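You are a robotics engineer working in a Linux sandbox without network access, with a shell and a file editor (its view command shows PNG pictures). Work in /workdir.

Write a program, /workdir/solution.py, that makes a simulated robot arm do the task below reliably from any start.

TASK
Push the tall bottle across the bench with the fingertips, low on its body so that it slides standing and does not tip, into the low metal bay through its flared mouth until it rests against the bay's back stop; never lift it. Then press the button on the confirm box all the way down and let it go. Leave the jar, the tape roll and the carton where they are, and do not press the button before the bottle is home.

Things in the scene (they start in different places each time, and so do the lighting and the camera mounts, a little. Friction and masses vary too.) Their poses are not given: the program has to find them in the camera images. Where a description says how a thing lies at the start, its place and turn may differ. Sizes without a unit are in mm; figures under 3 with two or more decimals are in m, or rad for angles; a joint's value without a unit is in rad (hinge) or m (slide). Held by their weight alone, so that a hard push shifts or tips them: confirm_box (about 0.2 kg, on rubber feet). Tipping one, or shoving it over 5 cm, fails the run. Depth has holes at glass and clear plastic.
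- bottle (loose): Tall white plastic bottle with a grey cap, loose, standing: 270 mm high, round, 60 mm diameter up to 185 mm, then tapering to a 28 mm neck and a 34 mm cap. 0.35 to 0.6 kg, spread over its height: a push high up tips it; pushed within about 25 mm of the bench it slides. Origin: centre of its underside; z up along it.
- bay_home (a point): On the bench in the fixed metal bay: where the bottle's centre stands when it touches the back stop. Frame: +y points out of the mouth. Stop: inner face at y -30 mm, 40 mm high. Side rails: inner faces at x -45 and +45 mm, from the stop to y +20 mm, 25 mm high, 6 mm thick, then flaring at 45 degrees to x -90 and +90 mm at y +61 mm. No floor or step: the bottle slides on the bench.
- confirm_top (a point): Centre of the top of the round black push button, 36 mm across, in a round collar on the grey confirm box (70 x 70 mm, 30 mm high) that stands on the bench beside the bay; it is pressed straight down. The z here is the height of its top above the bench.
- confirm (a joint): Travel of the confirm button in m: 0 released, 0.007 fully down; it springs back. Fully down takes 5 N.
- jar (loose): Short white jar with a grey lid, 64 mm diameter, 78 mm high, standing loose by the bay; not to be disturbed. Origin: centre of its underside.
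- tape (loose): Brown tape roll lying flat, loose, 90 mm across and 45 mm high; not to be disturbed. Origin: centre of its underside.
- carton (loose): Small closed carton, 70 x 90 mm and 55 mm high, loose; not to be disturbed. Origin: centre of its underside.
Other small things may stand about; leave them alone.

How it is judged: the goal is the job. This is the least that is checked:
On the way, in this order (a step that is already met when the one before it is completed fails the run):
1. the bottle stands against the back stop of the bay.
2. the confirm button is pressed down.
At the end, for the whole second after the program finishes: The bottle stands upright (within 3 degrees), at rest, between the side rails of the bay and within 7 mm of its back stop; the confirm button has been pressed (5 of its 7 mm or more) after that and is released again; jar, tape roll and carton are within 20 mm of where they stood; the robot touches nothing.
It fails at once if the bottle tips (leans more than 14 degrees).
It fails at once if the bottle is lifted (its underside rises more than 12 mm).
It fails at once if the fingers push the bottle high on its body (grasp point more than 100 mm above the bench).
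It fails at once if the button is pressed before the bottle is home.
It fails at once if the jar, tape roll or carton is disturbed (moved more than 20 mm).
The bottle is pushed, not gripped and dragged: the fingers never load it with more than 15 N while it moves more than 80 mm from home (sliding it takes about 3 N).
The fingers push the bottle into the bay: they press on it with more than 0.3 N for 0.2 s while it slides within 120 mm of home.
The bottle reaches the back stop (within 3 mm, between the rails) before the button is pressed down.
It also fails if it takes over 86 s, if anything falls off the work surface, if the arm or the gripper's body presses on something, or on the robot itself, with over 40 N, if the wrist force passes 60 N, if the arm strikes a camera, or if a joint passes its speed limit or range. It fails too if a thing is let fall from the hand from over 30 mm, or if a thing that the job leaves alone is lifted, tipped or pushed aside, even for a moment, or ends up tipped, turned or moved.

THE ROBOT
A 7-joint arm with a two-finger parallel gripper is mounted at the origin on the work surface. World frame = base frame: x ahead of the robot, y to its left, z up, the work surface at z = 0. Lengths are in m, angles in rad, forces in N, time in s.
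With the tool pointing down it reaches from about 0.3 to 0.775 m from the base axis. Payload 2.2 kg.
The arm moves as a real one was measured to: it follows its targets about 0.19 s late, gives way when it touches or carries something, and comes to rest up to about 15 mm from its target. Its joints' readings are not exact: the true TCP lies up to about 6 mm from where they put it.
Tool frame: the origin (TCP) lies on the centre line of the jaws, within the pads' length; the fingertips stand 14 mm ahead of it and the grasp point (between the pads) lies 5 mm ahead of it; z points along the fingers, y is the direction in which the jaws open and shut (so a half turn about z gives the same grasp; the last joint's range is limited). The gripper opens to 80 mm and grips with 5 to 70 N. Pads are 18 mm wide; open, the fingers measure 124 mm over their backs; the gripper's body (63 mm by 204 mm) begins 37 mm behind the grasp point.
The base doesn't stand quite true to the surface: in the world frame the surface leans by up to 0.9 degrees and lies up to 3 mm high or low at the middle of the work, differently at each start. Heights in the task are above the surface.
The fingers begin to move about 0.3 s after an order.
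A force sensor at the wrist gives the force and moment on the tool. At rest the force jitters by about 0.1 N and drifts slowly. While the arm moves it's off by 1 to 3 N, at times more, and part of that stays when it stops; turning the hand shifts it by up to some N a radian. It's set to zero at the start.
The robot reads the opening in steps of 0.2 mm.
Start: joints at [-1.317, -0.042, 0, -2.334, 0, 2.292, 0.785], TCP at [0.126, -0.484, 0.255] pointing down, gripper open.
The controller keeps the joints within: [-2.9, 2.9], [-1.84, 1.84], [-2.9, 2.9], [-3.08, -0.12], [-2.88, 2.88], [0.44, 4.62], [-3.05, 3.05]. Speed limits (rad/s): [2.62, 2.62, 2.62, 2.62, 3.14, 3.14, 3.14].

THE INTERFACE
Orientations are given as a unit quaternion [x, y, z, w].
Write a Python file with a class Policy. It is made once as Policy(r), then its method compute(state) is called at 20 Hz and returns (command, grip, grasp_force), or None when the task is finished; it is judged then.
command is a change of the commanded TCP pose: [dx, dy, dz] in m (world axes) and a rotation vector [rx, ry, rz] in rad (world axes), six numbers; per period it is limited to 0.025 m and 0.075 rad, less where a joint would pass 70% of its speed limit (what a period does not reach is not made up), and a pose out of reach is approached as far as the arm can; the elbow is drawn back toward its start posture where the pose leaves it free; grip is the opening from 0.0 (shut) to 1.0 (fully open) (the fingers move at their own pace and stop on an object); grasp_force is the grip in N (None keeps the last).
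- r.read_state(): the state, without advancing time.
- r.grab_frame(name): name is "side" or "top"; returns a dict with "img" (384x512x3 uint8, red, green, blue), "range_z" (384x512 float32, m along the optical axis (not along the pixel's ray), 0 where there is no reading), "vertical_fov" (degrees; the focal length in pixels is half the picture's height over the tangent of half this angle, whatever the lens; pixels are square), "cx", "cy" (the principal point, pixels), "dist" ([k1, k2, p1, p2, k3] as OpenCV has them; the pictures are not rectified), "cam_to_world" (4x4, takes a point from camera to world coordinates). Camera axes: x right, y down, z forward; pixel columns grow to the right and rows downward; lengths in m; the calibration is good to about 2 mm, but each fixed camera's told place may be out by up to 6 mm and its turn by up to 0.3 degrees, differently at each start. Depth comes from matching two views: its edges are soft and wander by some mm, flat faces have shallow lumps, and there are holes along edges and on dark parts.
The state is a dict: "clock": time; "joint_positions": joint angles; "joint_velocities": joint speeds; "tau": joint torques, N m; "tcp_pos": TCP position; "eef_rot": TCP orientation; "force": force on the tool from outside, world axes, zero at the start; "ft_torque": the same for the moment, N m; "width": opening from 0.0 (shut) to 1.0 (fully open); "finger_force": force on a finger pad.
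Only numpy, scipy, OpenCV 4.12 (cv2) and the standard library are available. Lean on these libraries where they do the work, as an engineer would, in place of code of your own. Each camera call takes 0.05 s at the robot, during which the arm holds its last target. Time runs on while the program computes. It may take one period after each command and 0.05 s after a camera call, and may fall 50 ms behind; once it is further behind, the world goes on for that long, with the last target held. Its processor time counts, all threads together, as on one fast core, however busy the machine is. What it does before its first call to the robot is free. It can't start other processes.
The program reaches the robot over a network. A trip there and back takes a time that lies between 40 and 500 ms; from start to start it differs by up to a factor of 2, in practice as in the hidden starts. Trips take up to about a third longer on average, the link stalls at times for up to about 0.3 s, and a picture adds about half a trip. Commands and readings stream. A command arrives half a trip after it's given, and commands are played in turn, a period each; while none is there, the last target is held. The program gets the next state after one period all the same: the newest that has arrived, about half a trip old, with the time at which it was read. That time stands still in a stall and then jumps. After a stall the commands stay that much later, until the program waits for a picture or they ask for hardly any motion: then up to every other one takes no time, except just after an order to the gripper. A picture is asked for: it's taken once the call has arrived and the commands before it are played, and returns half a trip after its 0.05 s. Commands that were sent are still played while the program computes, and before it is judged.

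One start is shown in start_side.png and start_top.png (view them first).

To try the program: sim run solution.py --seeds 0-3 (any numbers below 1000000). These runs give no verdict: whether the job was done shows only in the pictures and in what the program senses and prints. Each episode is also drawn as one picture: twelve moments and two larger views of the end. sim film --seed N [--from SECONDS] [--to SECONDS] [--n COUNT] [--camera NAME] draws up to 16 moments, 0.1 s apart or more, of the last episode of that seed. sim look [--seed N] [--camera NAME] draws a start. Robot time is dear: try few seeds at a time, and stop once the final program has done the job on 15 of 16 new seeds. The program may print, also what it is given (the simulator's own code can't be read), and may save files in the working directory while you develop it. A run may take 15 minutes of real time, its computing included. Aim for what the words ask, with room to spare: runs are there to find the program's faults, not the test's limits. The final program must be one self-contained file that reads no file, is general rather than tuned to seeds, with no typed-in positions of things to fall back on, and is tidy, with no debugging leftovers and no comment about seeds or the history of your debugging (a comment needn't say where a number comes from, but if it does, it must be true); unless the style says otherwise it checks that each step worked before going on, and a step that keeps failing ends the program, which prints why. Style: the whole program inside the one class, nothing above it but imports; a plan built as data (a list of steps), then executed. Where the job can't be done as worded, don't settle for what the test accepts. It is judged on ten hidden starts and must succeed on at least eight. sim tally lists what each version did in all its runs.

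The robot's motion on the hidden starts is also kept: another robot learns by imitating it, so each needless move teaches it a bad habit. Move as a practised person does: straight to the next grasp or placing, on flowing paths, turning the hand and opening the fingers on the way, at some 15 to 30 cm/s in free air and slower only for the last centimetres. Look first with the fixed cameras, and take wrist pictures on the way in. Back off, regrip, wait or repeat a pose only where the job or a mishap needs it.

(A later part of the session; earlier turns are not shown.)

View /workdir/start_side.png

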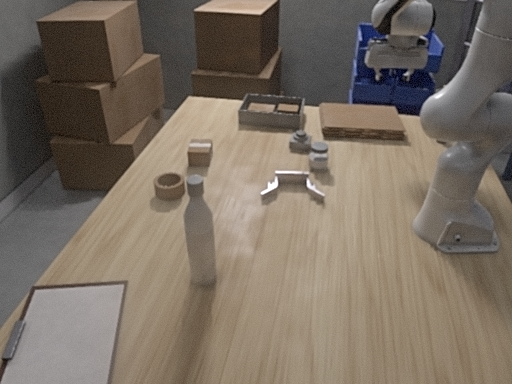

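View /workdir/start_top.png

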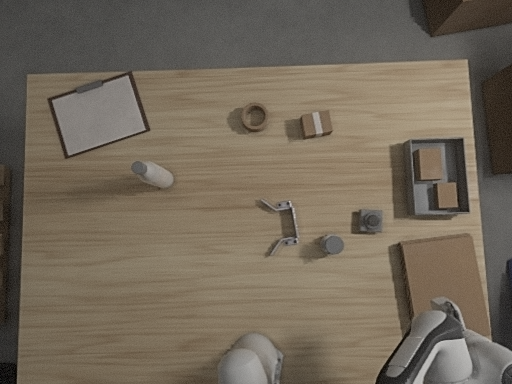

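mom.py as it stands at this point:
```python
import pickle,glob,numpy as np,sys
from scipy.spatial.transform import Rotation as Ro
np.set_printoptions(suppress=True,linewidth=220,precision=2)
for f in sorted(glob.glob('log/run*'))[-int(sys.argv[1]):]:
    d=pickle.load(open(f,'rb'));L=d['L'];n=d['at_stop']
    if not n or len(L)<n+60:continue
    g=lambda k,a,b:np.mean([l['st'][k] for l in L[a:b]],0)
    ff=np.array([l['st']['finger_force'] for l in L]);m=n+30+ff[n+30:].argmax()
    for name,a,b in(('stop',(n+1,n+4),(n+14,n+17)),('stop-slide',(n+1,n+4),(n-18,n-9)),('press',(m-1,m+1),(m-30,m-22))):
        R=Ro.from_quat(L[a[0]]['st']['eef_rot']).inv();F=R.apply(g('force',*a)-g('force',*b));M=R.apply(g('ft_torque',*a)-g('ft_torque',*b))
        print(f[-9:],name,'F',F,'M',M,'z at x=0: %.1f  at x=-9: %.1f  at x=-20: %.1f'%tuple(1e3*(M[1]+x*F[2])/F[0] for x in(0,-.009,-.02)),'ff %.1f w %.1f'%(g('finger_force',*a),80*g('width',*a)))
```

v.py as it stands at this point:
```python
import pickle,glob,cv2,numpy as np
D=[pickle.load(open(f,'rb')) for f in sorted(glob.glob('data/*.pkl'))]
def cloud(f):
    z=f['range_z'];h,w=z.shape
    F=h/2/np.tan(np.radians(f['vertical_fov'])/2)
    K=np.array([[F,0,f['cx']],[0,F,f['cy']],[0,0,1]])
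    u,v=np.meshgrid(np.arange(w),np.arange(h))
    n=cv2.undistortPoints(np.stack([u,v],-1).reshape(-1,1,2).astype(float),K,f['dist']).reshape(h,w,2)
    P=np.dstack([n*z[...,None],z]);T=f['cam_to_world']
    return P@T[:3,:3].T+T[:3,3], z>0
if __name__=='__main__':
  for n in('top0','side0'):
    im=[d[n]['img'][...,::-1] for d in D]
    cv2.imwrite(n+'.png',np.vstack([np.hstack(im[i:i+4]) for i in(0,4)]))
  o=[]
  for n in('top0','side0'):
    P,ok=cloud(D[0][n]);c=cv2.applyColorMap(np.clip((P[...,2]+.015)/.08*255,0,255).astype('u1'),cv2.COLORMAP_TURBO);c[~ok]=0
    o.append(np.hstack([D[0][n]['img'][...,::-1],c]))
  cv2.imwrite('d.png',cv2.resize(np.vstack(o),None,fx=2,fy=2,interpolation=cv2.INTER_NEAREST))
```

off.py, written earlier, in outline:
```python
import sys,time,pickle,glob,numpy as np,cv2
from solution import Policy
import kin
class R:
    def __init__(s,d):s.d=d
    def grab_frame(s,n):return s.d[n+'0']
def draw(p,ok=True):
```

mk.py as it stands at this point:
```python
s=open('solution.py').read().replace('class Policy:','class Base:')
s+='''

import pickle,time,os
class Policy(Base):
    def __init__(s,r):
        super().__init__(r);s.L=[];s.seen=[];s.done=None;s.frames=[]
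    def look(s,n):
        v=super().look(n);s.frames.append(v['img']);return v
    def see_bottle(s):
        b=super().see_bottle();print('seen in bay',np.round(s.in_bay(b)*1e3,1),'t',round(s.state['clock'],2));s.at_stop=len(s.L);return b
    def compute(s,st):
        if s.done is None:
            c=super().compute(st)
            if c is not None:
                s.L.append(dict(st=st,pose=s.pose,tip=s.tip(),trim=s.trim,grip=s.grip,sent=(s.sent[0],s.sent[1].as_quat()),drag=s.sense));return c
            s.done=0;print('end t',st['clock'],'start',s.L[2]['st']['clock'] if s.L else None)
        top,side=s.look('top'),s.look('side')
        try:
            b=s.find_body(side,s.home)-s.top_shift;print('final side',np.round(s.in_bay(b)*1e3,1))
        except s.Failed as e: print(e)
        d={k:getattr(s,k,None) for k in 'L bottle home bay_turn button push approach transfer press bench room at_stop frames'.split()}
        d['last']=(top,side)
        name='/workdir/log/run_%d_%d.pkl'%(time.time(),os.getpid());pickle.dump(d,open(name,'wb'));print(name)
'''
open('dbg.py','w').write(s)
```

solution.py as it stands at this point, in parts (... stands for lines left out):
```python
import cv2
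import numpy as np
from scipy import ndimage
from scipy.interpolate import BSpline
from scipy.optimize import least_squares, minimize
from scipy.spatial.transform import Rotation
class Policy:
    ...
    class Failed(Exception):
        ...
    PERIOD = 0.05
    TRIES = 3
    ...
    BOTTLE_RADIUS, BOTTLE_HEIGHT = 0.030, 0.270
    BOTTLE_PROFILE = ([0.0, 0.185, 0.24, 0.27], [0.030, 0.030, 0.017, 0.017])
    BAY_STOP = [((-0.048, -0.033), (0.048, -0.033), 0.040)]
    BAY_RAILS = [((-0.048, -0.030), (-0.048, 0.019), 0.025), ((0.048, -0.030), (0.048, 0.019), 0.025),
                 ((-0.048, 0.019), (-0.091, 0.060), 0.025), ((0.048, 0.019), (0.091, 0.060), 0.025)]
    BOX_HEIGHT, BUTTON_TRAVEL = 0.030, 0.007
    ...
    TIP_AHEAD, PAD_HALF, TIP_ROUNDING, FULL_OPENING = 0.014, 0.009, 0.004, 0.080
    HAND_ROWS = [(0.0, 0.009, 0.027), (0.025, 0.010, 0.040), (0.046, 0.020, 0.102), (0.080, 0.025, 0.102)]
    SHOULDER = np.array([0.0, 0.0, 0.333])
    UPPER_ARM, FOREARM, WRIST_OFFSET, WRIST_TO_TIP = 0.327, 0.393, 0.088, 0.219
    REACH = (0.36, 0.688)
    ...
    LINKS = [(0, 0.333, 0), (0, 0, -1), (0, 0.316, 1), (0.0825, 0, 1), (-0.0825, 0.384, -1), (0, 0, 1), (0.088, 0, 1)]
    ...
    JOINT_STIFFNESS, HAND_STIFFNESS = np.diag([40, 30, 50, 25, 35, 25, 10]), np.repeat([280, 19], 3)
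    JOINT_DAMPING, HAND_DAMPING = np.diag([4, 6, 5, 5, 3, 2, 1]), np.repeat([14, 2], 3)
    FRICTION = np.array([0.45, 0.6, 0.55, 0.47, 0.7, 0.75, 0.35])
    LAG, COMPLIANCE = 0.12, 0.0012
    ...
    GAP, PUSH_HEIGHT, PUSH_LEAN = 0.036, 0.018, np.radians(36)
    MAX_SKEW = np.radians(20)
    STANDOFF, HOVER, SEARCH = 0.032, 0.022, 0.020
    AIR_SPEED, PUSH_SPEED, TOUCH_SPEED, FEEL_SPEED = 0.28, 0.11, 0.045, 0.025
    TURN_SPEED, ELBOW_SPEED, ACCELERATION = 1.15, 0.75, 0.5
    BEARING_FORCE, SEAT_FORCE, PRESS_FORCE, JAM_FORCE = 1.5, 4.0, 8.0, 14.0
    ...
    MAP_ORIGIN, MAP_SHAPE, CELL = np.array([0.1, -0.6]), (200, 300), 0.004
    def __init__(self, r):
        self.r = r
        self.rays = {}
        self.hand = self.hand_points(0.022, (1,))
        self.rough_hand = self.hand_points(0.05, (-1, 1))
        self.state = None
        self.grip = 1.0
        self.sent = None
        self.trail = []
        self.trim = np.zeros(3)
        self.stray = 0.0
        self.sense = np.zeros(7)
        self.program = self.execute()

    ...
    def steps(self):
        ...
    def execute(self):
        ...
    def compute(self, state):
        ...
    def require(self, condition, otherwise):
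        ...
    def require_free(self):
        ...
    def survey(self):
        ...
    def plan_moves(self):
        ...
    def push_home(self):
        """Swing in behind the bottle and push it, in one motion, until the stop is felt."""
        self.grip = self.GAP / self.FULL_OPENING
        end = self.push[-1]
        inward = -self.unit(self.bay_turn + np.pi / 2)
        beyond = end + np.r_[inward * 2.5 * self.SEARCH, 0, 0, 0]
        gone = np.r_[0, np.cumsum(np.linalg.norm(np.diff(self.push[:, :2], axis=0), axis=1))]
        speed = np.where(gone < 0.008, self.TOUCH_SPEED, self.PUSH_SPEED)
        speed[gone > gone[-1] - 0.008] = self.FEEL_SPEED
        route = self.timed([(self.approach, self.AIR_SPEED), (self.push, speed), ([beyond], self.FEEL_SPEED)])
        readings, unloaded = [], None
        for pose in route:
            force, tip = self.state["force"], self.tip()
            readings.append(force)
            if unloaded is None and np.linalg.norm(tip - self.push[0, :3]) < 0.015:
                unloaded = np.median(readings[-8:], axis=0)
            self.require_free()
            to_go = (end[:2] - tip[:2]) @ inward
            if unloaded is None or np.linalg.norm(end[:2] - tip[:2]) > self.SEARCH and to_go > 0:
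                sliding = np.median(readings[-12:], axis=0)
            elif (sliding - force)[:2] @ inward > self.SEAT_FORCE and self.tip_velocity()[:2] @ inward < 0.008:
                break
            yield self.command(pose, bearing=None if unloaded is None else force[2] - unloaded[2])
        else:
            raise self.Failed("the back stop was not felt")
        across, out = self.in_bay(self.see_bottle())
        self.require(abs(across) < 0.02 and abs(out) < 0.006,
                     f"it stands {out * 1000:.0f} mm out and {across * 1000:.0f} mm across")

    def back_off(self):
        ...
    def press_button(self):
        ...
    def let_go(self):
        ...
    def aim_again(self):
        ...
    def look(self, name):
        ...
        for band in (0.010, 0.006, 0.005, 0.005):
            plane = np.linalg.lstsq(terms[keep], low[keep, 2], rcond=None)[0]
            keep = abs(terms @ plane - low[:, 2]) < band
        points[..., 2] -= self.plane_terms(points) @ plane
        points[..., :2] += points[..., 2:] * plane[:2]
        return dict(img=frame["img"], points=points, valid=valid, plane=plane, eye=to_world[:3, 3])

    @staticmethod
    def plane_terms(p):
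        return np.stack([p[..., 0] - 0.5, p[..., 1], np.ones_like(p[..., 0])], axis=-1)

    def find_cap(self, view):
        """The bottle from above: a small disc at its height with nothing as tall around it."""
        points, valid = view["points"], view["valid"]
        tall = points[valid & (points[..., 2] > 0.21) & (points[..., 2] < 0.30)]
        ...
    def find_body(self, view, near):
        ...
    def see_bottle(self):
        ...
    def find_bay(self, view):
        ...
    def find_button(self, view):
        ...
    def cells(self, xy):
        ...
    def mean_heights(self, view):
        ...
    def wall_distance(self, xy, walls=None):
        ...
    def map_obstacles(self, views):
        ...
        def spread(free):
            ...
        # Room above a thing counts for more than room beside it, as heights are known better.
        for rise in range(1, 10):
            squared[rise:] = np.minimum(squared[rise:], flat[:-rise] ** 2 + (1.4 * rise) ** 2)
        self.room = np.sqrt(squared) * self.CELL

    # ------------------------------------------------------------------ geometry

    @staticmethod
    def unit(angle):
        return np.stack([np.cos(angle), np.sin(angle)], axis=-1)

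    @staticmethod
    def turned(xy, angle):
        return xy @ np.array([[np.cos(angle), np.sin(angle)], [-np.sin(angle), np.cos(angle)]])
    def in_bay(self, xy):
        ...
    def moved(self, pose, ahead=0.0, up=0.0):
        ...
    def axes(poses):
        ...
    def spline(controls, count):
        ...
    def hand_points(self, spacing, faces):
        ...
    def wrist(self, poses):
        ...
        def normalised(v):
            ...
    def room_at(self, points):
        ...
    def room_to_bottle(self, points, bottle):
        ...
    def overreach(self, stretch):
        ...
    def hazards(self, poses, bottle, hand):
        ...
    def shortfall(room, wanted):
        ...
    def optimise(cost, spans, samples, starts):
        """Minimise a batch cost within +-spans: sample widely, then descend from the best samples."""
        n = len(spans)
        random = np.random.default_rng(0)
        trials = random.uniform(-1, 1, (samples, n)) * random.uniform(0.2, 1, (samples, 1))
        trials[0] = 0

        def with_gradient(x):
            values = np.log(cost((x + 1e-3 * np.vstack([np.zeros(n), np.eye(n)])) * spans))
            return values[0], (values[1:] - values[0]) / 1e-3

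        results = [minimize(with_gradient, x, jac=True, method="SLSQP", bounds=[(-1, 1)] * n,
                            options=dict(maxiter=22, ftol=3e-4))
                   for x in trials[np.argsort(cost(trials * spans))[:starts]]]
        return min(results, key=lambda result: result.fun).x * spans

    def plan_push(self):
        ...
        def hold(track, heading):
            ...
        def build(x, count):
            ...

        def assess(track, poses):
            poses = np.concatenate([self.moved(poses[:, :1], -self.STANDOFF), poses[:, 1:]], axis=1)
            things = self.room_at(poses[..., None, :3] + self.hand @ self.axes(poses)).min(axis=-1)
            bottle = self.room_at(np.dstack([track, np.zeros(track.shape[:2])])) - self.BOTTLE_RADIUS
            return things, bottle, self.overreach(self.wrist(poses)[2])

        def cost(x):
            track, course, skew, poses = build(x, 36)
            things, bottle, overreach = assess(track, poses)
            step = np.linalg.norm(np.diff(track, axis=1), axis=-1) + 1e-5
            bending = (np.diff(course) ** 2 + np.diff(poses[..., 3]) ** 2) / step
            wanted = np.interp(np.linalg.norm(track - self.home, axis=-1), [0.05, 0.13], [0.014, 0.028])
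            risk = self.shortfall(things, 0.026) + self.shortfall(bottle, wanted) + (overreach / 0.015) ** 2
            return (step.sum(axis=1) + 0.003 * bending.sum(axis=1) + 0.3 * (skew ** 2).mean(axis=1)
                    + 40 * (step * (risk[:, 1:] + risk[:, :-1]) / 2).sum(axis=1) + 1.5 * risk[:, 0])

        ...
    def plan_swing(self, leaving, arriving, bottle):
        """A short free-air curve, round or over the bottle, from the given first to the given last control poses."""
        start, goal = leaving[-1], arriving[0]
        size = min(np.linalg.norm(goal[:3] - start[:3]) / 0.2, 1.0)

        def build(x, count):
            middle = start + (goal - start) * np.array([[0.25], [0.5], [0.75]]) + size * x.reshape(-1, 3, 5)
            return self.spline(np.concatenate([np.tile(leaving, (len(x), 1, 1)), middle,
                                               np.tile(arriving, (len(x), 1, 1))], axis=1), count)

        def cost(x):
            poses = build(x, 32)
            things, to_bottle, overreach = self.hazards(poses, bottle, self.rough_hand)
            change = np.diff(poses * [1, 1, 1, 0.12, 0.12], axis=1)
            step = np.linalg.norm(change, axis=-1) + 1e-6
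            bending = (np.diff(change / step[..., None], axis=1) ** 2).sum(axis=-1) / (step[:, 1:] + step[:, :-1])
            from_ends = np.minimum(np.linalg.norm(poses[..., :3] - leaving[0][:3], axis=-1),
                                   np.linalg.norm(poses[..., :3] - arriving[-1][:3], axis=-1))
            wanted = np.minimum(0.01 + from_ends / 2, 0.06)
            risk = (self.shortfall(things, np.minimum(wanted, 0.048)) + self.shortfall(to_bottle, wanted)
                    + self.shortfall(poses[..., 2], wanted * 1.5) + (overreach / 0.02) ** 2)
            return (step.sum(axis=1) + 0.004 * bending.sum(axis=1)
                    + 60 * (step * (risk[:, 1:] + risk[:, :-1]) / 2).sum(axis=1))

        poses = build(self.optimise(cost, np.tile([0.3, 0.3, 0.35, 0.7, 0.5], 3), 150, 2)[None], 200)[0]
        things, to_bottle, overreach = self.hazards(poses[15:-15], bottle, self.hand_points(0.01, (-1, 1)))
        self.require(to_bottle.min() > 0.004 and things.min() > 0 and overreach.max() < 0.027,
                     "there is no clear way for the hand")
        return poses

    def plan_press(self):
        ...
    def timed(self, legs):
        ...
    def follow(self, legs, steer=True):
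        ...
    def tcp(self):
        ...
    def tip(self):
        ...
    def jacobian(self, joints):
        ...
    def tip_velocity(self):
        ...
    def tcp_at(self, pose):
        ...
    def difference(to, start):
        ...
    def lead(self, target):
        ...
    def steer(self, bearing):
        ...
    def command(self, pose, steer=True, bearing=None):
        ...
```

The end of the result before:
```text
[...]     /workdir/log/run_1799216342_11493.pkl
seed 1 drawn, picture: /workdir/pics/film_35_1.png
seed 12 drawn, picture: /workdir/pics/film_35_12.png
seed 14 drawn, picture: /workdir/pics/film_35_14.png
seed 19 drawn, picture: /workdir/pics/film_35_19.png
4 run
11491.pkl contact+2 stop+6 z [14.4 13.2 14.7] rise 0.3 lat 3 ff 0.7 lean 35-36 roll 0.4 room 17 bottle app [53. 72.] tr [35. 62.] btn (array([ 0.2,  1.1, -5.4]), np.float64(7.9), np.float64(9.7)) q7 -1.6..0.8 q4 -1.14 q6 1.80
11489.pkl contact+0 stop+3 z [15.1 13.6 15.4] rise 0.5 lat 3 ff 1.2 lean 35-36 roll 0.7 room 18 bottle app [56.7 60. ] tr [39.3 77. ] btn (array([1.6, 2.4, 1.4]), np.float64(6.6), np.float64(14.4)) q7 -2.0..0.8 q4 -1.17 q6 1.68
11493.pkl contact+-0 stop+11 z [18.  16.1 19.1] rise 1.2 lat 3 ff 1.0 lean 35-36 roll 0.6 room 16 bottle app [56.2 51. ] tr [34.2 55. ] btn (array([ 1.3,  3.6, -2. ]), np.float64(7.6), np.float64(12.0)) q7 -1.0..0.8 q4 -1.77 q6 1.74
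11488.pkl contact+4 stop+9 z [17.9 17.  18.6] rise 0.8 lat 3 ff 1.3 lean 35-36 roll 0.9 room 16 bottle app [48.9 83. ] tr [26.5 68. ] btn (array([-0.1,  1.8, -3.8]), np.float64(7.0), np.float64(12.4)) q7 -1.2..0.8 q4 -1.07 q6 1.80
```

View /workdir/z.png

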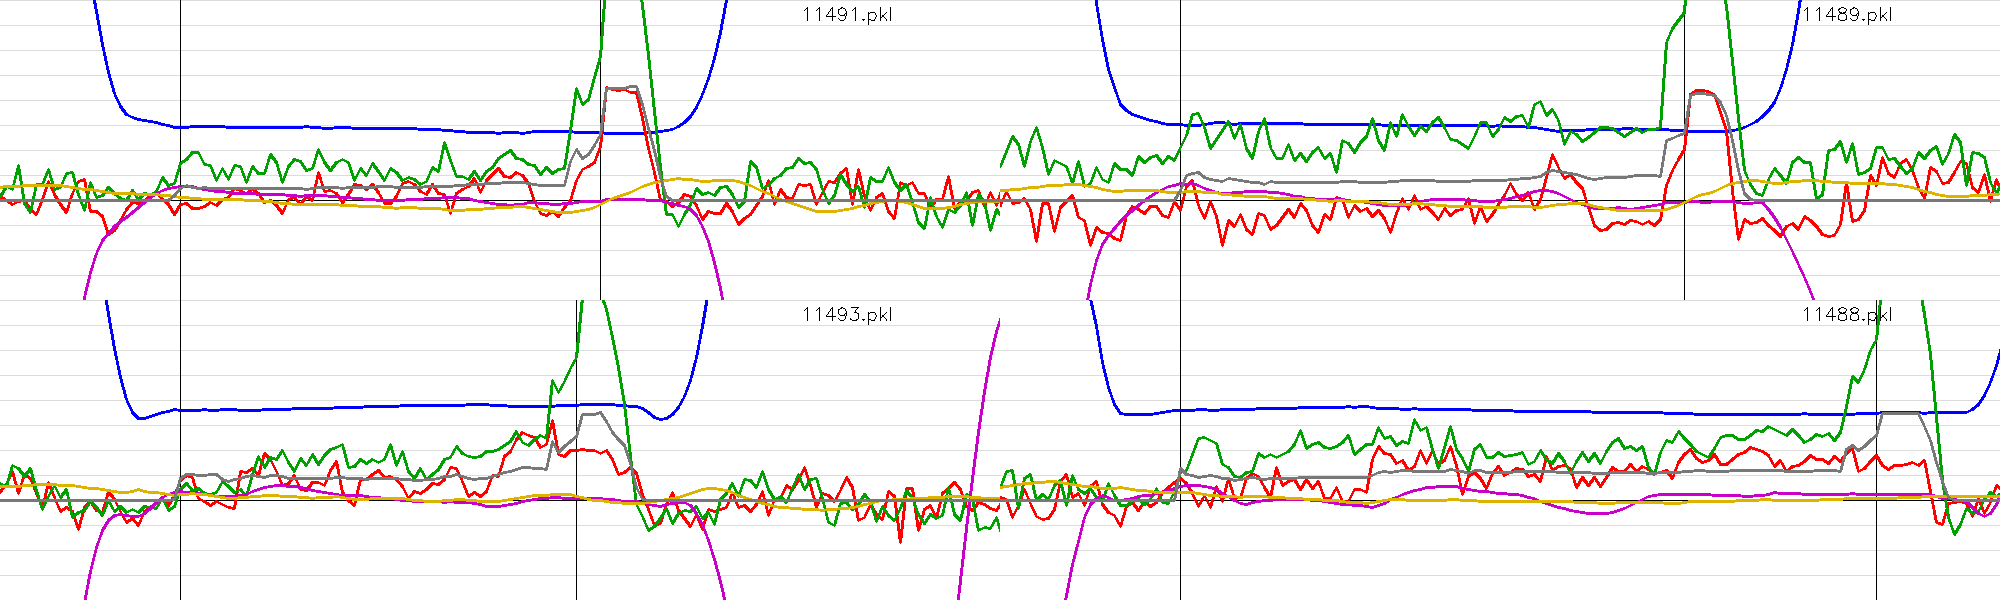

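```bash
cd /workdir; python3 mom.py 4 | grep -v press; python3 - <<'E'
import pickle,numpy as np,cv2
from v import cloud
from scipy.spatial.transform import Rotation as Ro
L,F=pickle.load(open('log/probe.pkl','rb'))
f,_,st=F['b'];R=Ro.from_quat(st['eef_rot']).as_matrix()
P,ok=cloud(f);T=(P-st['tcp_pos'])@R
m=ok&(abs(T[...,0])<.04)&(abs(T[...,1])<.12)&(T[...,2]>-.1)&(T[...,2]<.03);print(np.percentile(T[m][:,1],[1,20,50,80]),(f['cam_to_world'][:3,3]-st['tcp_pos'])@R)
Fo=192/np.tan(np.radians(f['vertical_fov'])/2);K=np.array([[Fo,0,f['cx']],[0,Fo,f['cy']],[0,0,1]]);Ti=np.linalg.inv(f['cam_to_world'])
o=[]
for y in(-.095,-.025):
    x,z=np.meshgrid(np.arange(-50,50,.125),np.arange(-100,30,.125));W=np.c_[x.ravel()/1e3,np.full(x.size,y),z.ravel()/1e3]@R.T+st['tcp_pos']
    uv=cv2.projectPoints(W@Ti[:3,:3].T+Ti[:3,3],np.zeros(3),np.zeros(3),K,f['dist'])[0].reshape(*x.shape,2).astype('f4')
    im=cv2.remap(f['img'][...,::-1].copy(),uv,None,cv2.INTER_CUBIC)
    for k in range(0,1040,80):im[k,::4]=0
    for k in range(0,800,80):im[::4,k]=0
    o.append(im)
cv2.imwrite('z.png',np.hstack(o))
E
```

View /workdir/z.png

```text
11491.pkl stop F [ 5.03 -3.9  -8.93] M [0.95 1.02 0.09] z at x=0: 202.9  at x=-9: 218.9  at x=-20: 238.4 ff 4.5 w 36.0
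11491.pkl stop-slide F [ 4.06 -3.67 -7.46] M [0.95 0.88 0.08] z at x=0: 216.1  at x=-9: 232.7  at x=-20: 252.9 ff 4.5 w 36.0
11489.pkl stop F [  4.96  -1.6  -10.23] M [0.6  1.04 0.06] z at x=0: 210.4  at x=-9: 228.9  at x=-20: 251.6 ff 4.2 w 36.0
11489.pkl stop-slide F [ 3.98 -2.4  -8.77] M [0.68 0.78 0.05] z at x=0: 195.9  at x=-9: 215.8  at x=-20: 240.1 ff 4.2 w 36.0
11493.pkl stop F [ 5.99  0.47 -6.91] M [0.12 1.17 0.01] z at x=0: 195.6  at x=-9: 206.0  at x=-20: 218.7 ff 3.4 w 36.0
11493.pkl stop-slide F [ 4.48  0.43 -4.34] M [0.02 0.94 0.02] z at x=0: 210.3  at x=-9: 219.1  at x=-20: 229.7 ff 3.4 w 36.0
11488.pkl stop F [ 6.82 -0.88 -6.72] M [0.27 1.35 0.05] z at x=0: 197.3  at x=-9: 206.1  at x=-20: 217.0 ff 3.5 w 36.0
11488.pkl stop-slide F [ 5.17 -0.82 -3.39] M [0.27 1.09 0.05] z at x=0: 211.8  at x=-9: 217.8  at x=-20: 225.0 ff 3.5 w 36.0
[-0.10300203 -0.10024442 -0.09693491 -0.04525567] [ 0.00291831 -0.52906074 -0.0648412 ]
```

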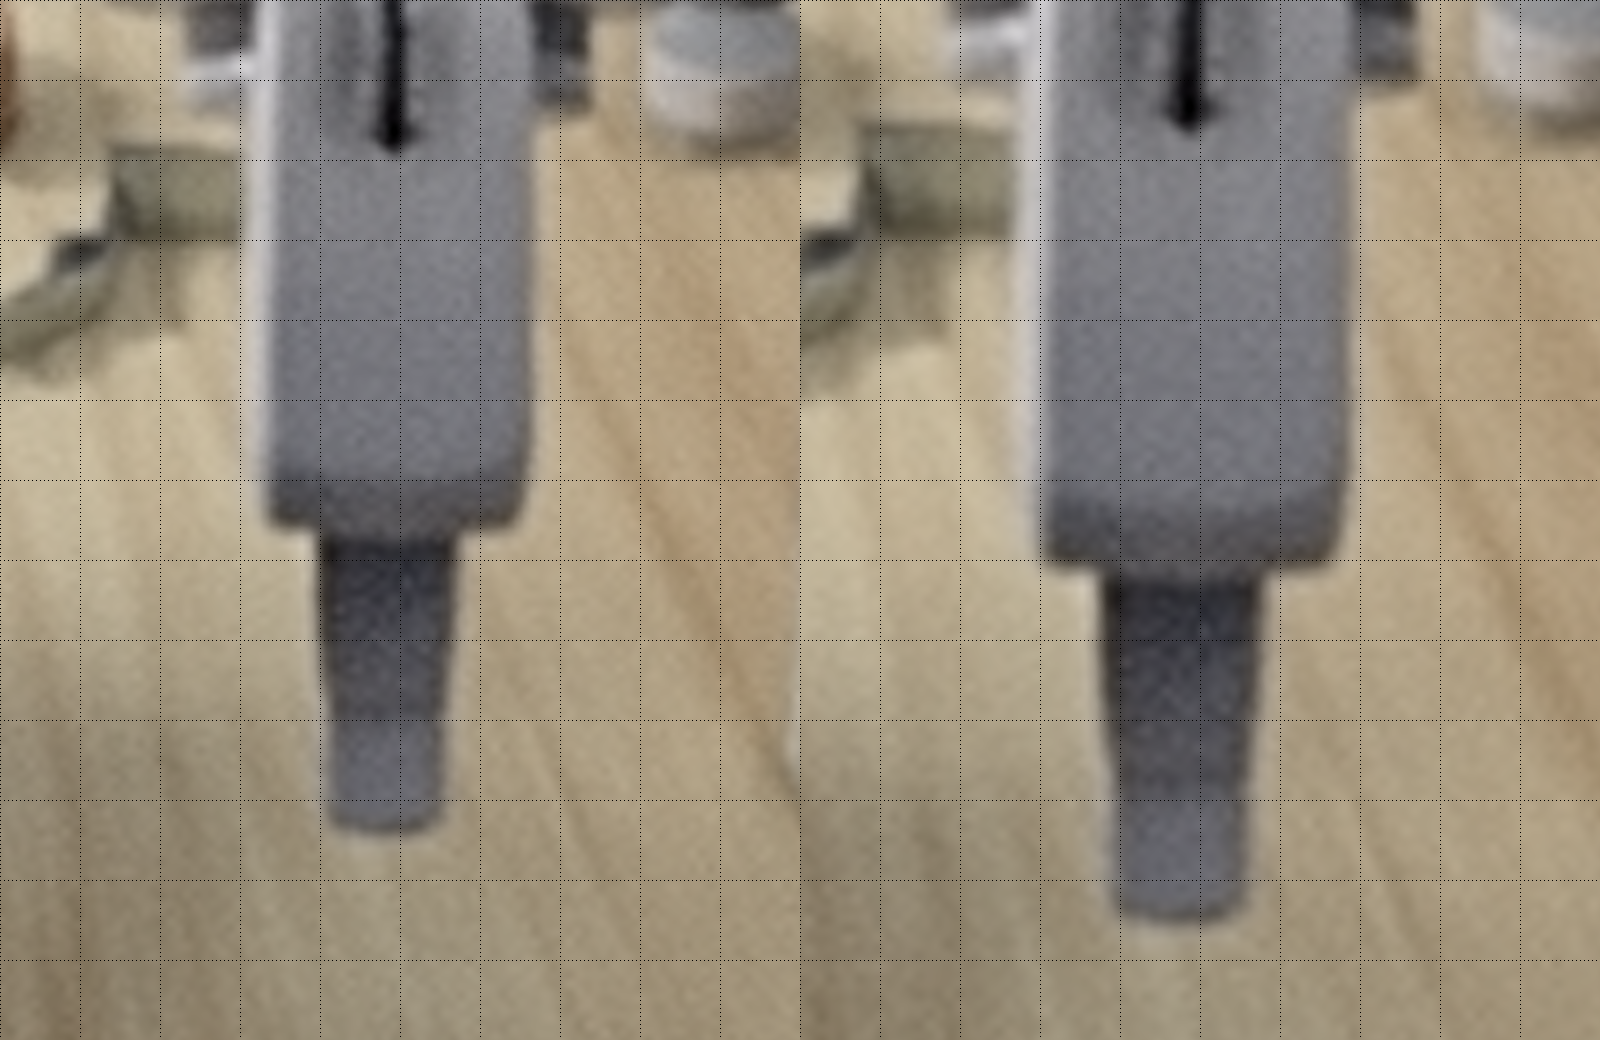

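```bash
cd /workdir; python3 - <<'E'
s=open('solution.py').read()
def rep(a,b):
    global s
    assert s.count(a)==1,a
    s=s.replace(a,b)
def between(a,b,new):
    global s
    i=s.index(a);j=s.index(b,i) if b else len(s);s=s[:i]+new+s[j:]
rep("abs(out) < 0.006","abs(out) < 0.009")
rep("    @staticmethod\n    def optimise(cost,","    def optimise(self, cost,")
rep("        random = np.random.default_rng(0)\n        trials = random.uniform(-1, 1, (samples, n)) * random.uniform","        trials = self.random.uniform(-1, 1, (samples, n)) * self.random.uniform")
rep("        self.rays = {}\n","        self.rays = {}\n        self.random = np.random.default_rng(0)\n")
between("            from_ends = np","            risk = (self.shortfall(things, np","            wanted = margin(poses)\n")
rep('''        def cost(x):
            poses = build(x, 32)''','''        def margin(poses):
            from_ends = np.minimum(np.linalg.norm(poses[..., :3] - leaving[0][:3], axis=-1),
                                   np.linalg.norm(poses[..., :3] - arriving[-1][:3], axis=-1))
            return np.minimum(0.01 + from_ends / 2, 0.06)

        def cost(x):
            poses = build(x, 32)''')
rep("self.hazards(poses[15:-15], bottle, self.hand_points(0.01, (-1, 1)))","self.hazards(poses, bottle, self.hand_points(0.01, (-1, 1)))")
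rep("to_bottle.min() > 0.004 and things.min() > 0 and","np.all(np.minimum(things, to_bottle) > (margin(poses) - 0.012) / 2.5) and")
rep('''/ 2.5) and overreach.max() < 0.027,
                     "there is no clear way for the hand")''','''/ 2.5)
                     and overreach.max() < 0.027, "there is no clear way for the hand")''')
open('solution.py','w').write(s)
E
cat > syn.py <<'E'
from off import *
from multiprocessing import Pool
def one(k):
    rng=np.random.default_rng(k);i=[0,2,3,4,5,7,8,10,11,12,13,14,17,18,19,20,22,23][k%18]
    p=Policy(R(D[i]));p.state=D[0]['st'];p.survey()
    while True:
        b=rng.uniform([.36,.06],[.67,.36])
        if np.linalg.norm(b-[.609,.21])>.08 and p.in_bay(b)[1]>.1 and abs(p.in_bay(b)[0])<p.in_bay(b)[1] and p.room_at(np.r_[b,0][None])[0]>.06:break
    p.bottle=b;err=[]
    for t in range(3):
        try:
            p.plan_moves();th=p.hazards(p.push,p.home,p.hand_points(.008,(1,)))[0].min();bo=p.room_at(np.c_[p.push[:,:2]+.027*p.unit(p.push[:,3]),0*p.push[:,2]]).min()-.03
            return k,th,bo,err,'%s %s'%(b*1e3,report(p)),draw(p)
        except p.Failed as e:err.append(str(e))
    return k,-1,-1,err,str(b*1e3),draw(p,False)
with Pool(4) as P:o=P.map(one,range(180))
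o.sort(key=lambda r:min(r[1]/1.4,r[2]))
for r in o[:12]+[r for r in o[12:] if r[3]]:print(r[0],'%.0f %.0f'%(r[1]*1e3,r[2]*1e3),r[3],r[4])
cv2.imwrite('z.png',np.vstack([np.hstack([r[5] for r in o[i:i+4]]) for i in(0,4,8)]))
E
export OMP_NUM_THREADS=1 OPENBLAS_NUM_THREADS=1; python3 syn.py
python3 mk.py; cp dbg.py inj.py; cat >> inj.py <<'E'
Dbg=Policy
class Policy(Dbg):
    f1=f2=f3=False
    def require_free(s):
        if not s.f1 and s.grip>0 and s.tip()[2]<.03 and np.linalg.norm(s.tip()[:2]-s.bottle)>.08:
            s.f1=True;raise s.Failed('injected mid-push')
        super().require_free()
    def push_home(s):
        yield from super().push_home()
        if not s.f2: s.f2=True;raise s.Failed('injected at stop')
    def press_button(s):
        yield from super().press_button()
        if not s.f3: s.f3=True;raise s.Failed('injected at button')
E
sim run inj.py --seeds 4
```

View /workdir/z.png

```text
46 -1000 -1000 ['there is no clear way to push the bottle', 'there is no clear way to push the bottle', 'there is no clear way to push the bottle'] [640.7  83.2]
106 -1000 -1000 ['there is no clear way to push the bottle', 'there is no clear way to push the bottle', 'there is no clear way to push the bottle'] [664.5  72.1]
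176 5 6 [] [648.8 320.7]  push room 5 ov 7 head -155..-29 | app L1.06 zmax 0.25 th 81 b 25 ov 0 | tr L0.51 zmax 0.16 th 52 b 35 ov 0 press [-102.7    0. ]
158 5 7 [] [660.4 293.6]  push room 5 ov 6 head -160..-36 | app L1.04 zmax 0.25 th 73 b 25 ov 0 | tr L0.50 zmax 0.16 th 48 b 36 ov 0 press [-105.7    0. ]
122 5 6 [] [641.1 337.4]  push room 5 ov 8 head -152..-25 | app L1.07 zmax 0.25 th 100 b 26 ov 1 | tr L0.48 zmax 0.15 th 37 b 35 ov 0 press [-114.8    0. ]
50 21 6 [] [604.1 310.1]  push room 21 ov 8 head -116..-78 | app L1.12 zmax 0.25 th 100 b 24 ov 0 | tr L0.51 zmax 0.16 th 50 b 36 ov 0 press [-104.1    0. ]
2 13 14 [] [612.4  87.6]  push room 13 ov 0 head -95..-78 | app L0.96 zmax 0.25 th 28 b 24 ov 0 | tr L0.70 zmax 0.29 th 100 b 44 ov 0 press [-94.9 -20. ]
92 14 12 [] [546.3  82.8]  push room 14 ov 0 head -94..-63 | app L0.88 zmax 0.25 th 45 b 25 ov 0 | tr L0.68 zmax 0.28 th 97 b 43 ov 0 press [-94.4 -20. ]
56 14 14 [] [585.1  65.1]  push room 14 ov 0 head -95..-80 | app L0.92 zmax 0.25 th 48 b 24 ov 0 | tr L0.70 zmax 0.29 th 100 b 45 ov 0 press [-94.7 -20. ]
38 14 12 [] [510.6 134.9]  push room 14 ov 0 head -94..-61 | app L0.91 zmax 0.26 th 86 b 24 ov 0 | tr L0.68 zmax 0.28 th 93 b 44 ov 0 press [-94.2 -20. ]
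74 14 14 [] [660.4 293.4]  push room 14 ov 0 head -108..-65 | app L1.08 zmax 0.25 th 88 b 24 ov 0 | tr L0.70 zmax 0.29 th 100 b 43 ov 0 press [-94.5 -20. ]
128 14 12 [] [494.4 181.2]  push room 14 ov 0 head -94..-59 | app L1.03 zmax 0.26 th 100 b 26 ov 1 | tr L0.67 zmax 0.22 th 67 b 42 ov 0 press [-104.  -20.]
seed 4: ran (29.36 s, 2.18 s of it while the program computed)
  peaks (forces smoothed over 0.04 s; joint_speed as a share of its limit): {'wrist_N': 12.37, 'joint_speed': 0.36}
  printed:
    Could not push the bottle home: injected mid-push
    seen in bay [-90.1 129.8] t 9.44
    seen in bay [-8.9  1.3] t 14.72
    Could not push the bottle home: injected at stop
    seen in bay [-9.6 -0.8] t 16.6
    seen in bay [-8.4  0.3] t 19.32
    Could not press the button: injected at button
    The bottle is home and the button was pressed and released.
    end t 27.65 start 1.2417
    final side [-6.6 -1.9]
    /workdir/log/run_1799216540_15069.pkl
seed 4 drawn, picture: /workdir/pics/film_36_4.png
1 run
```

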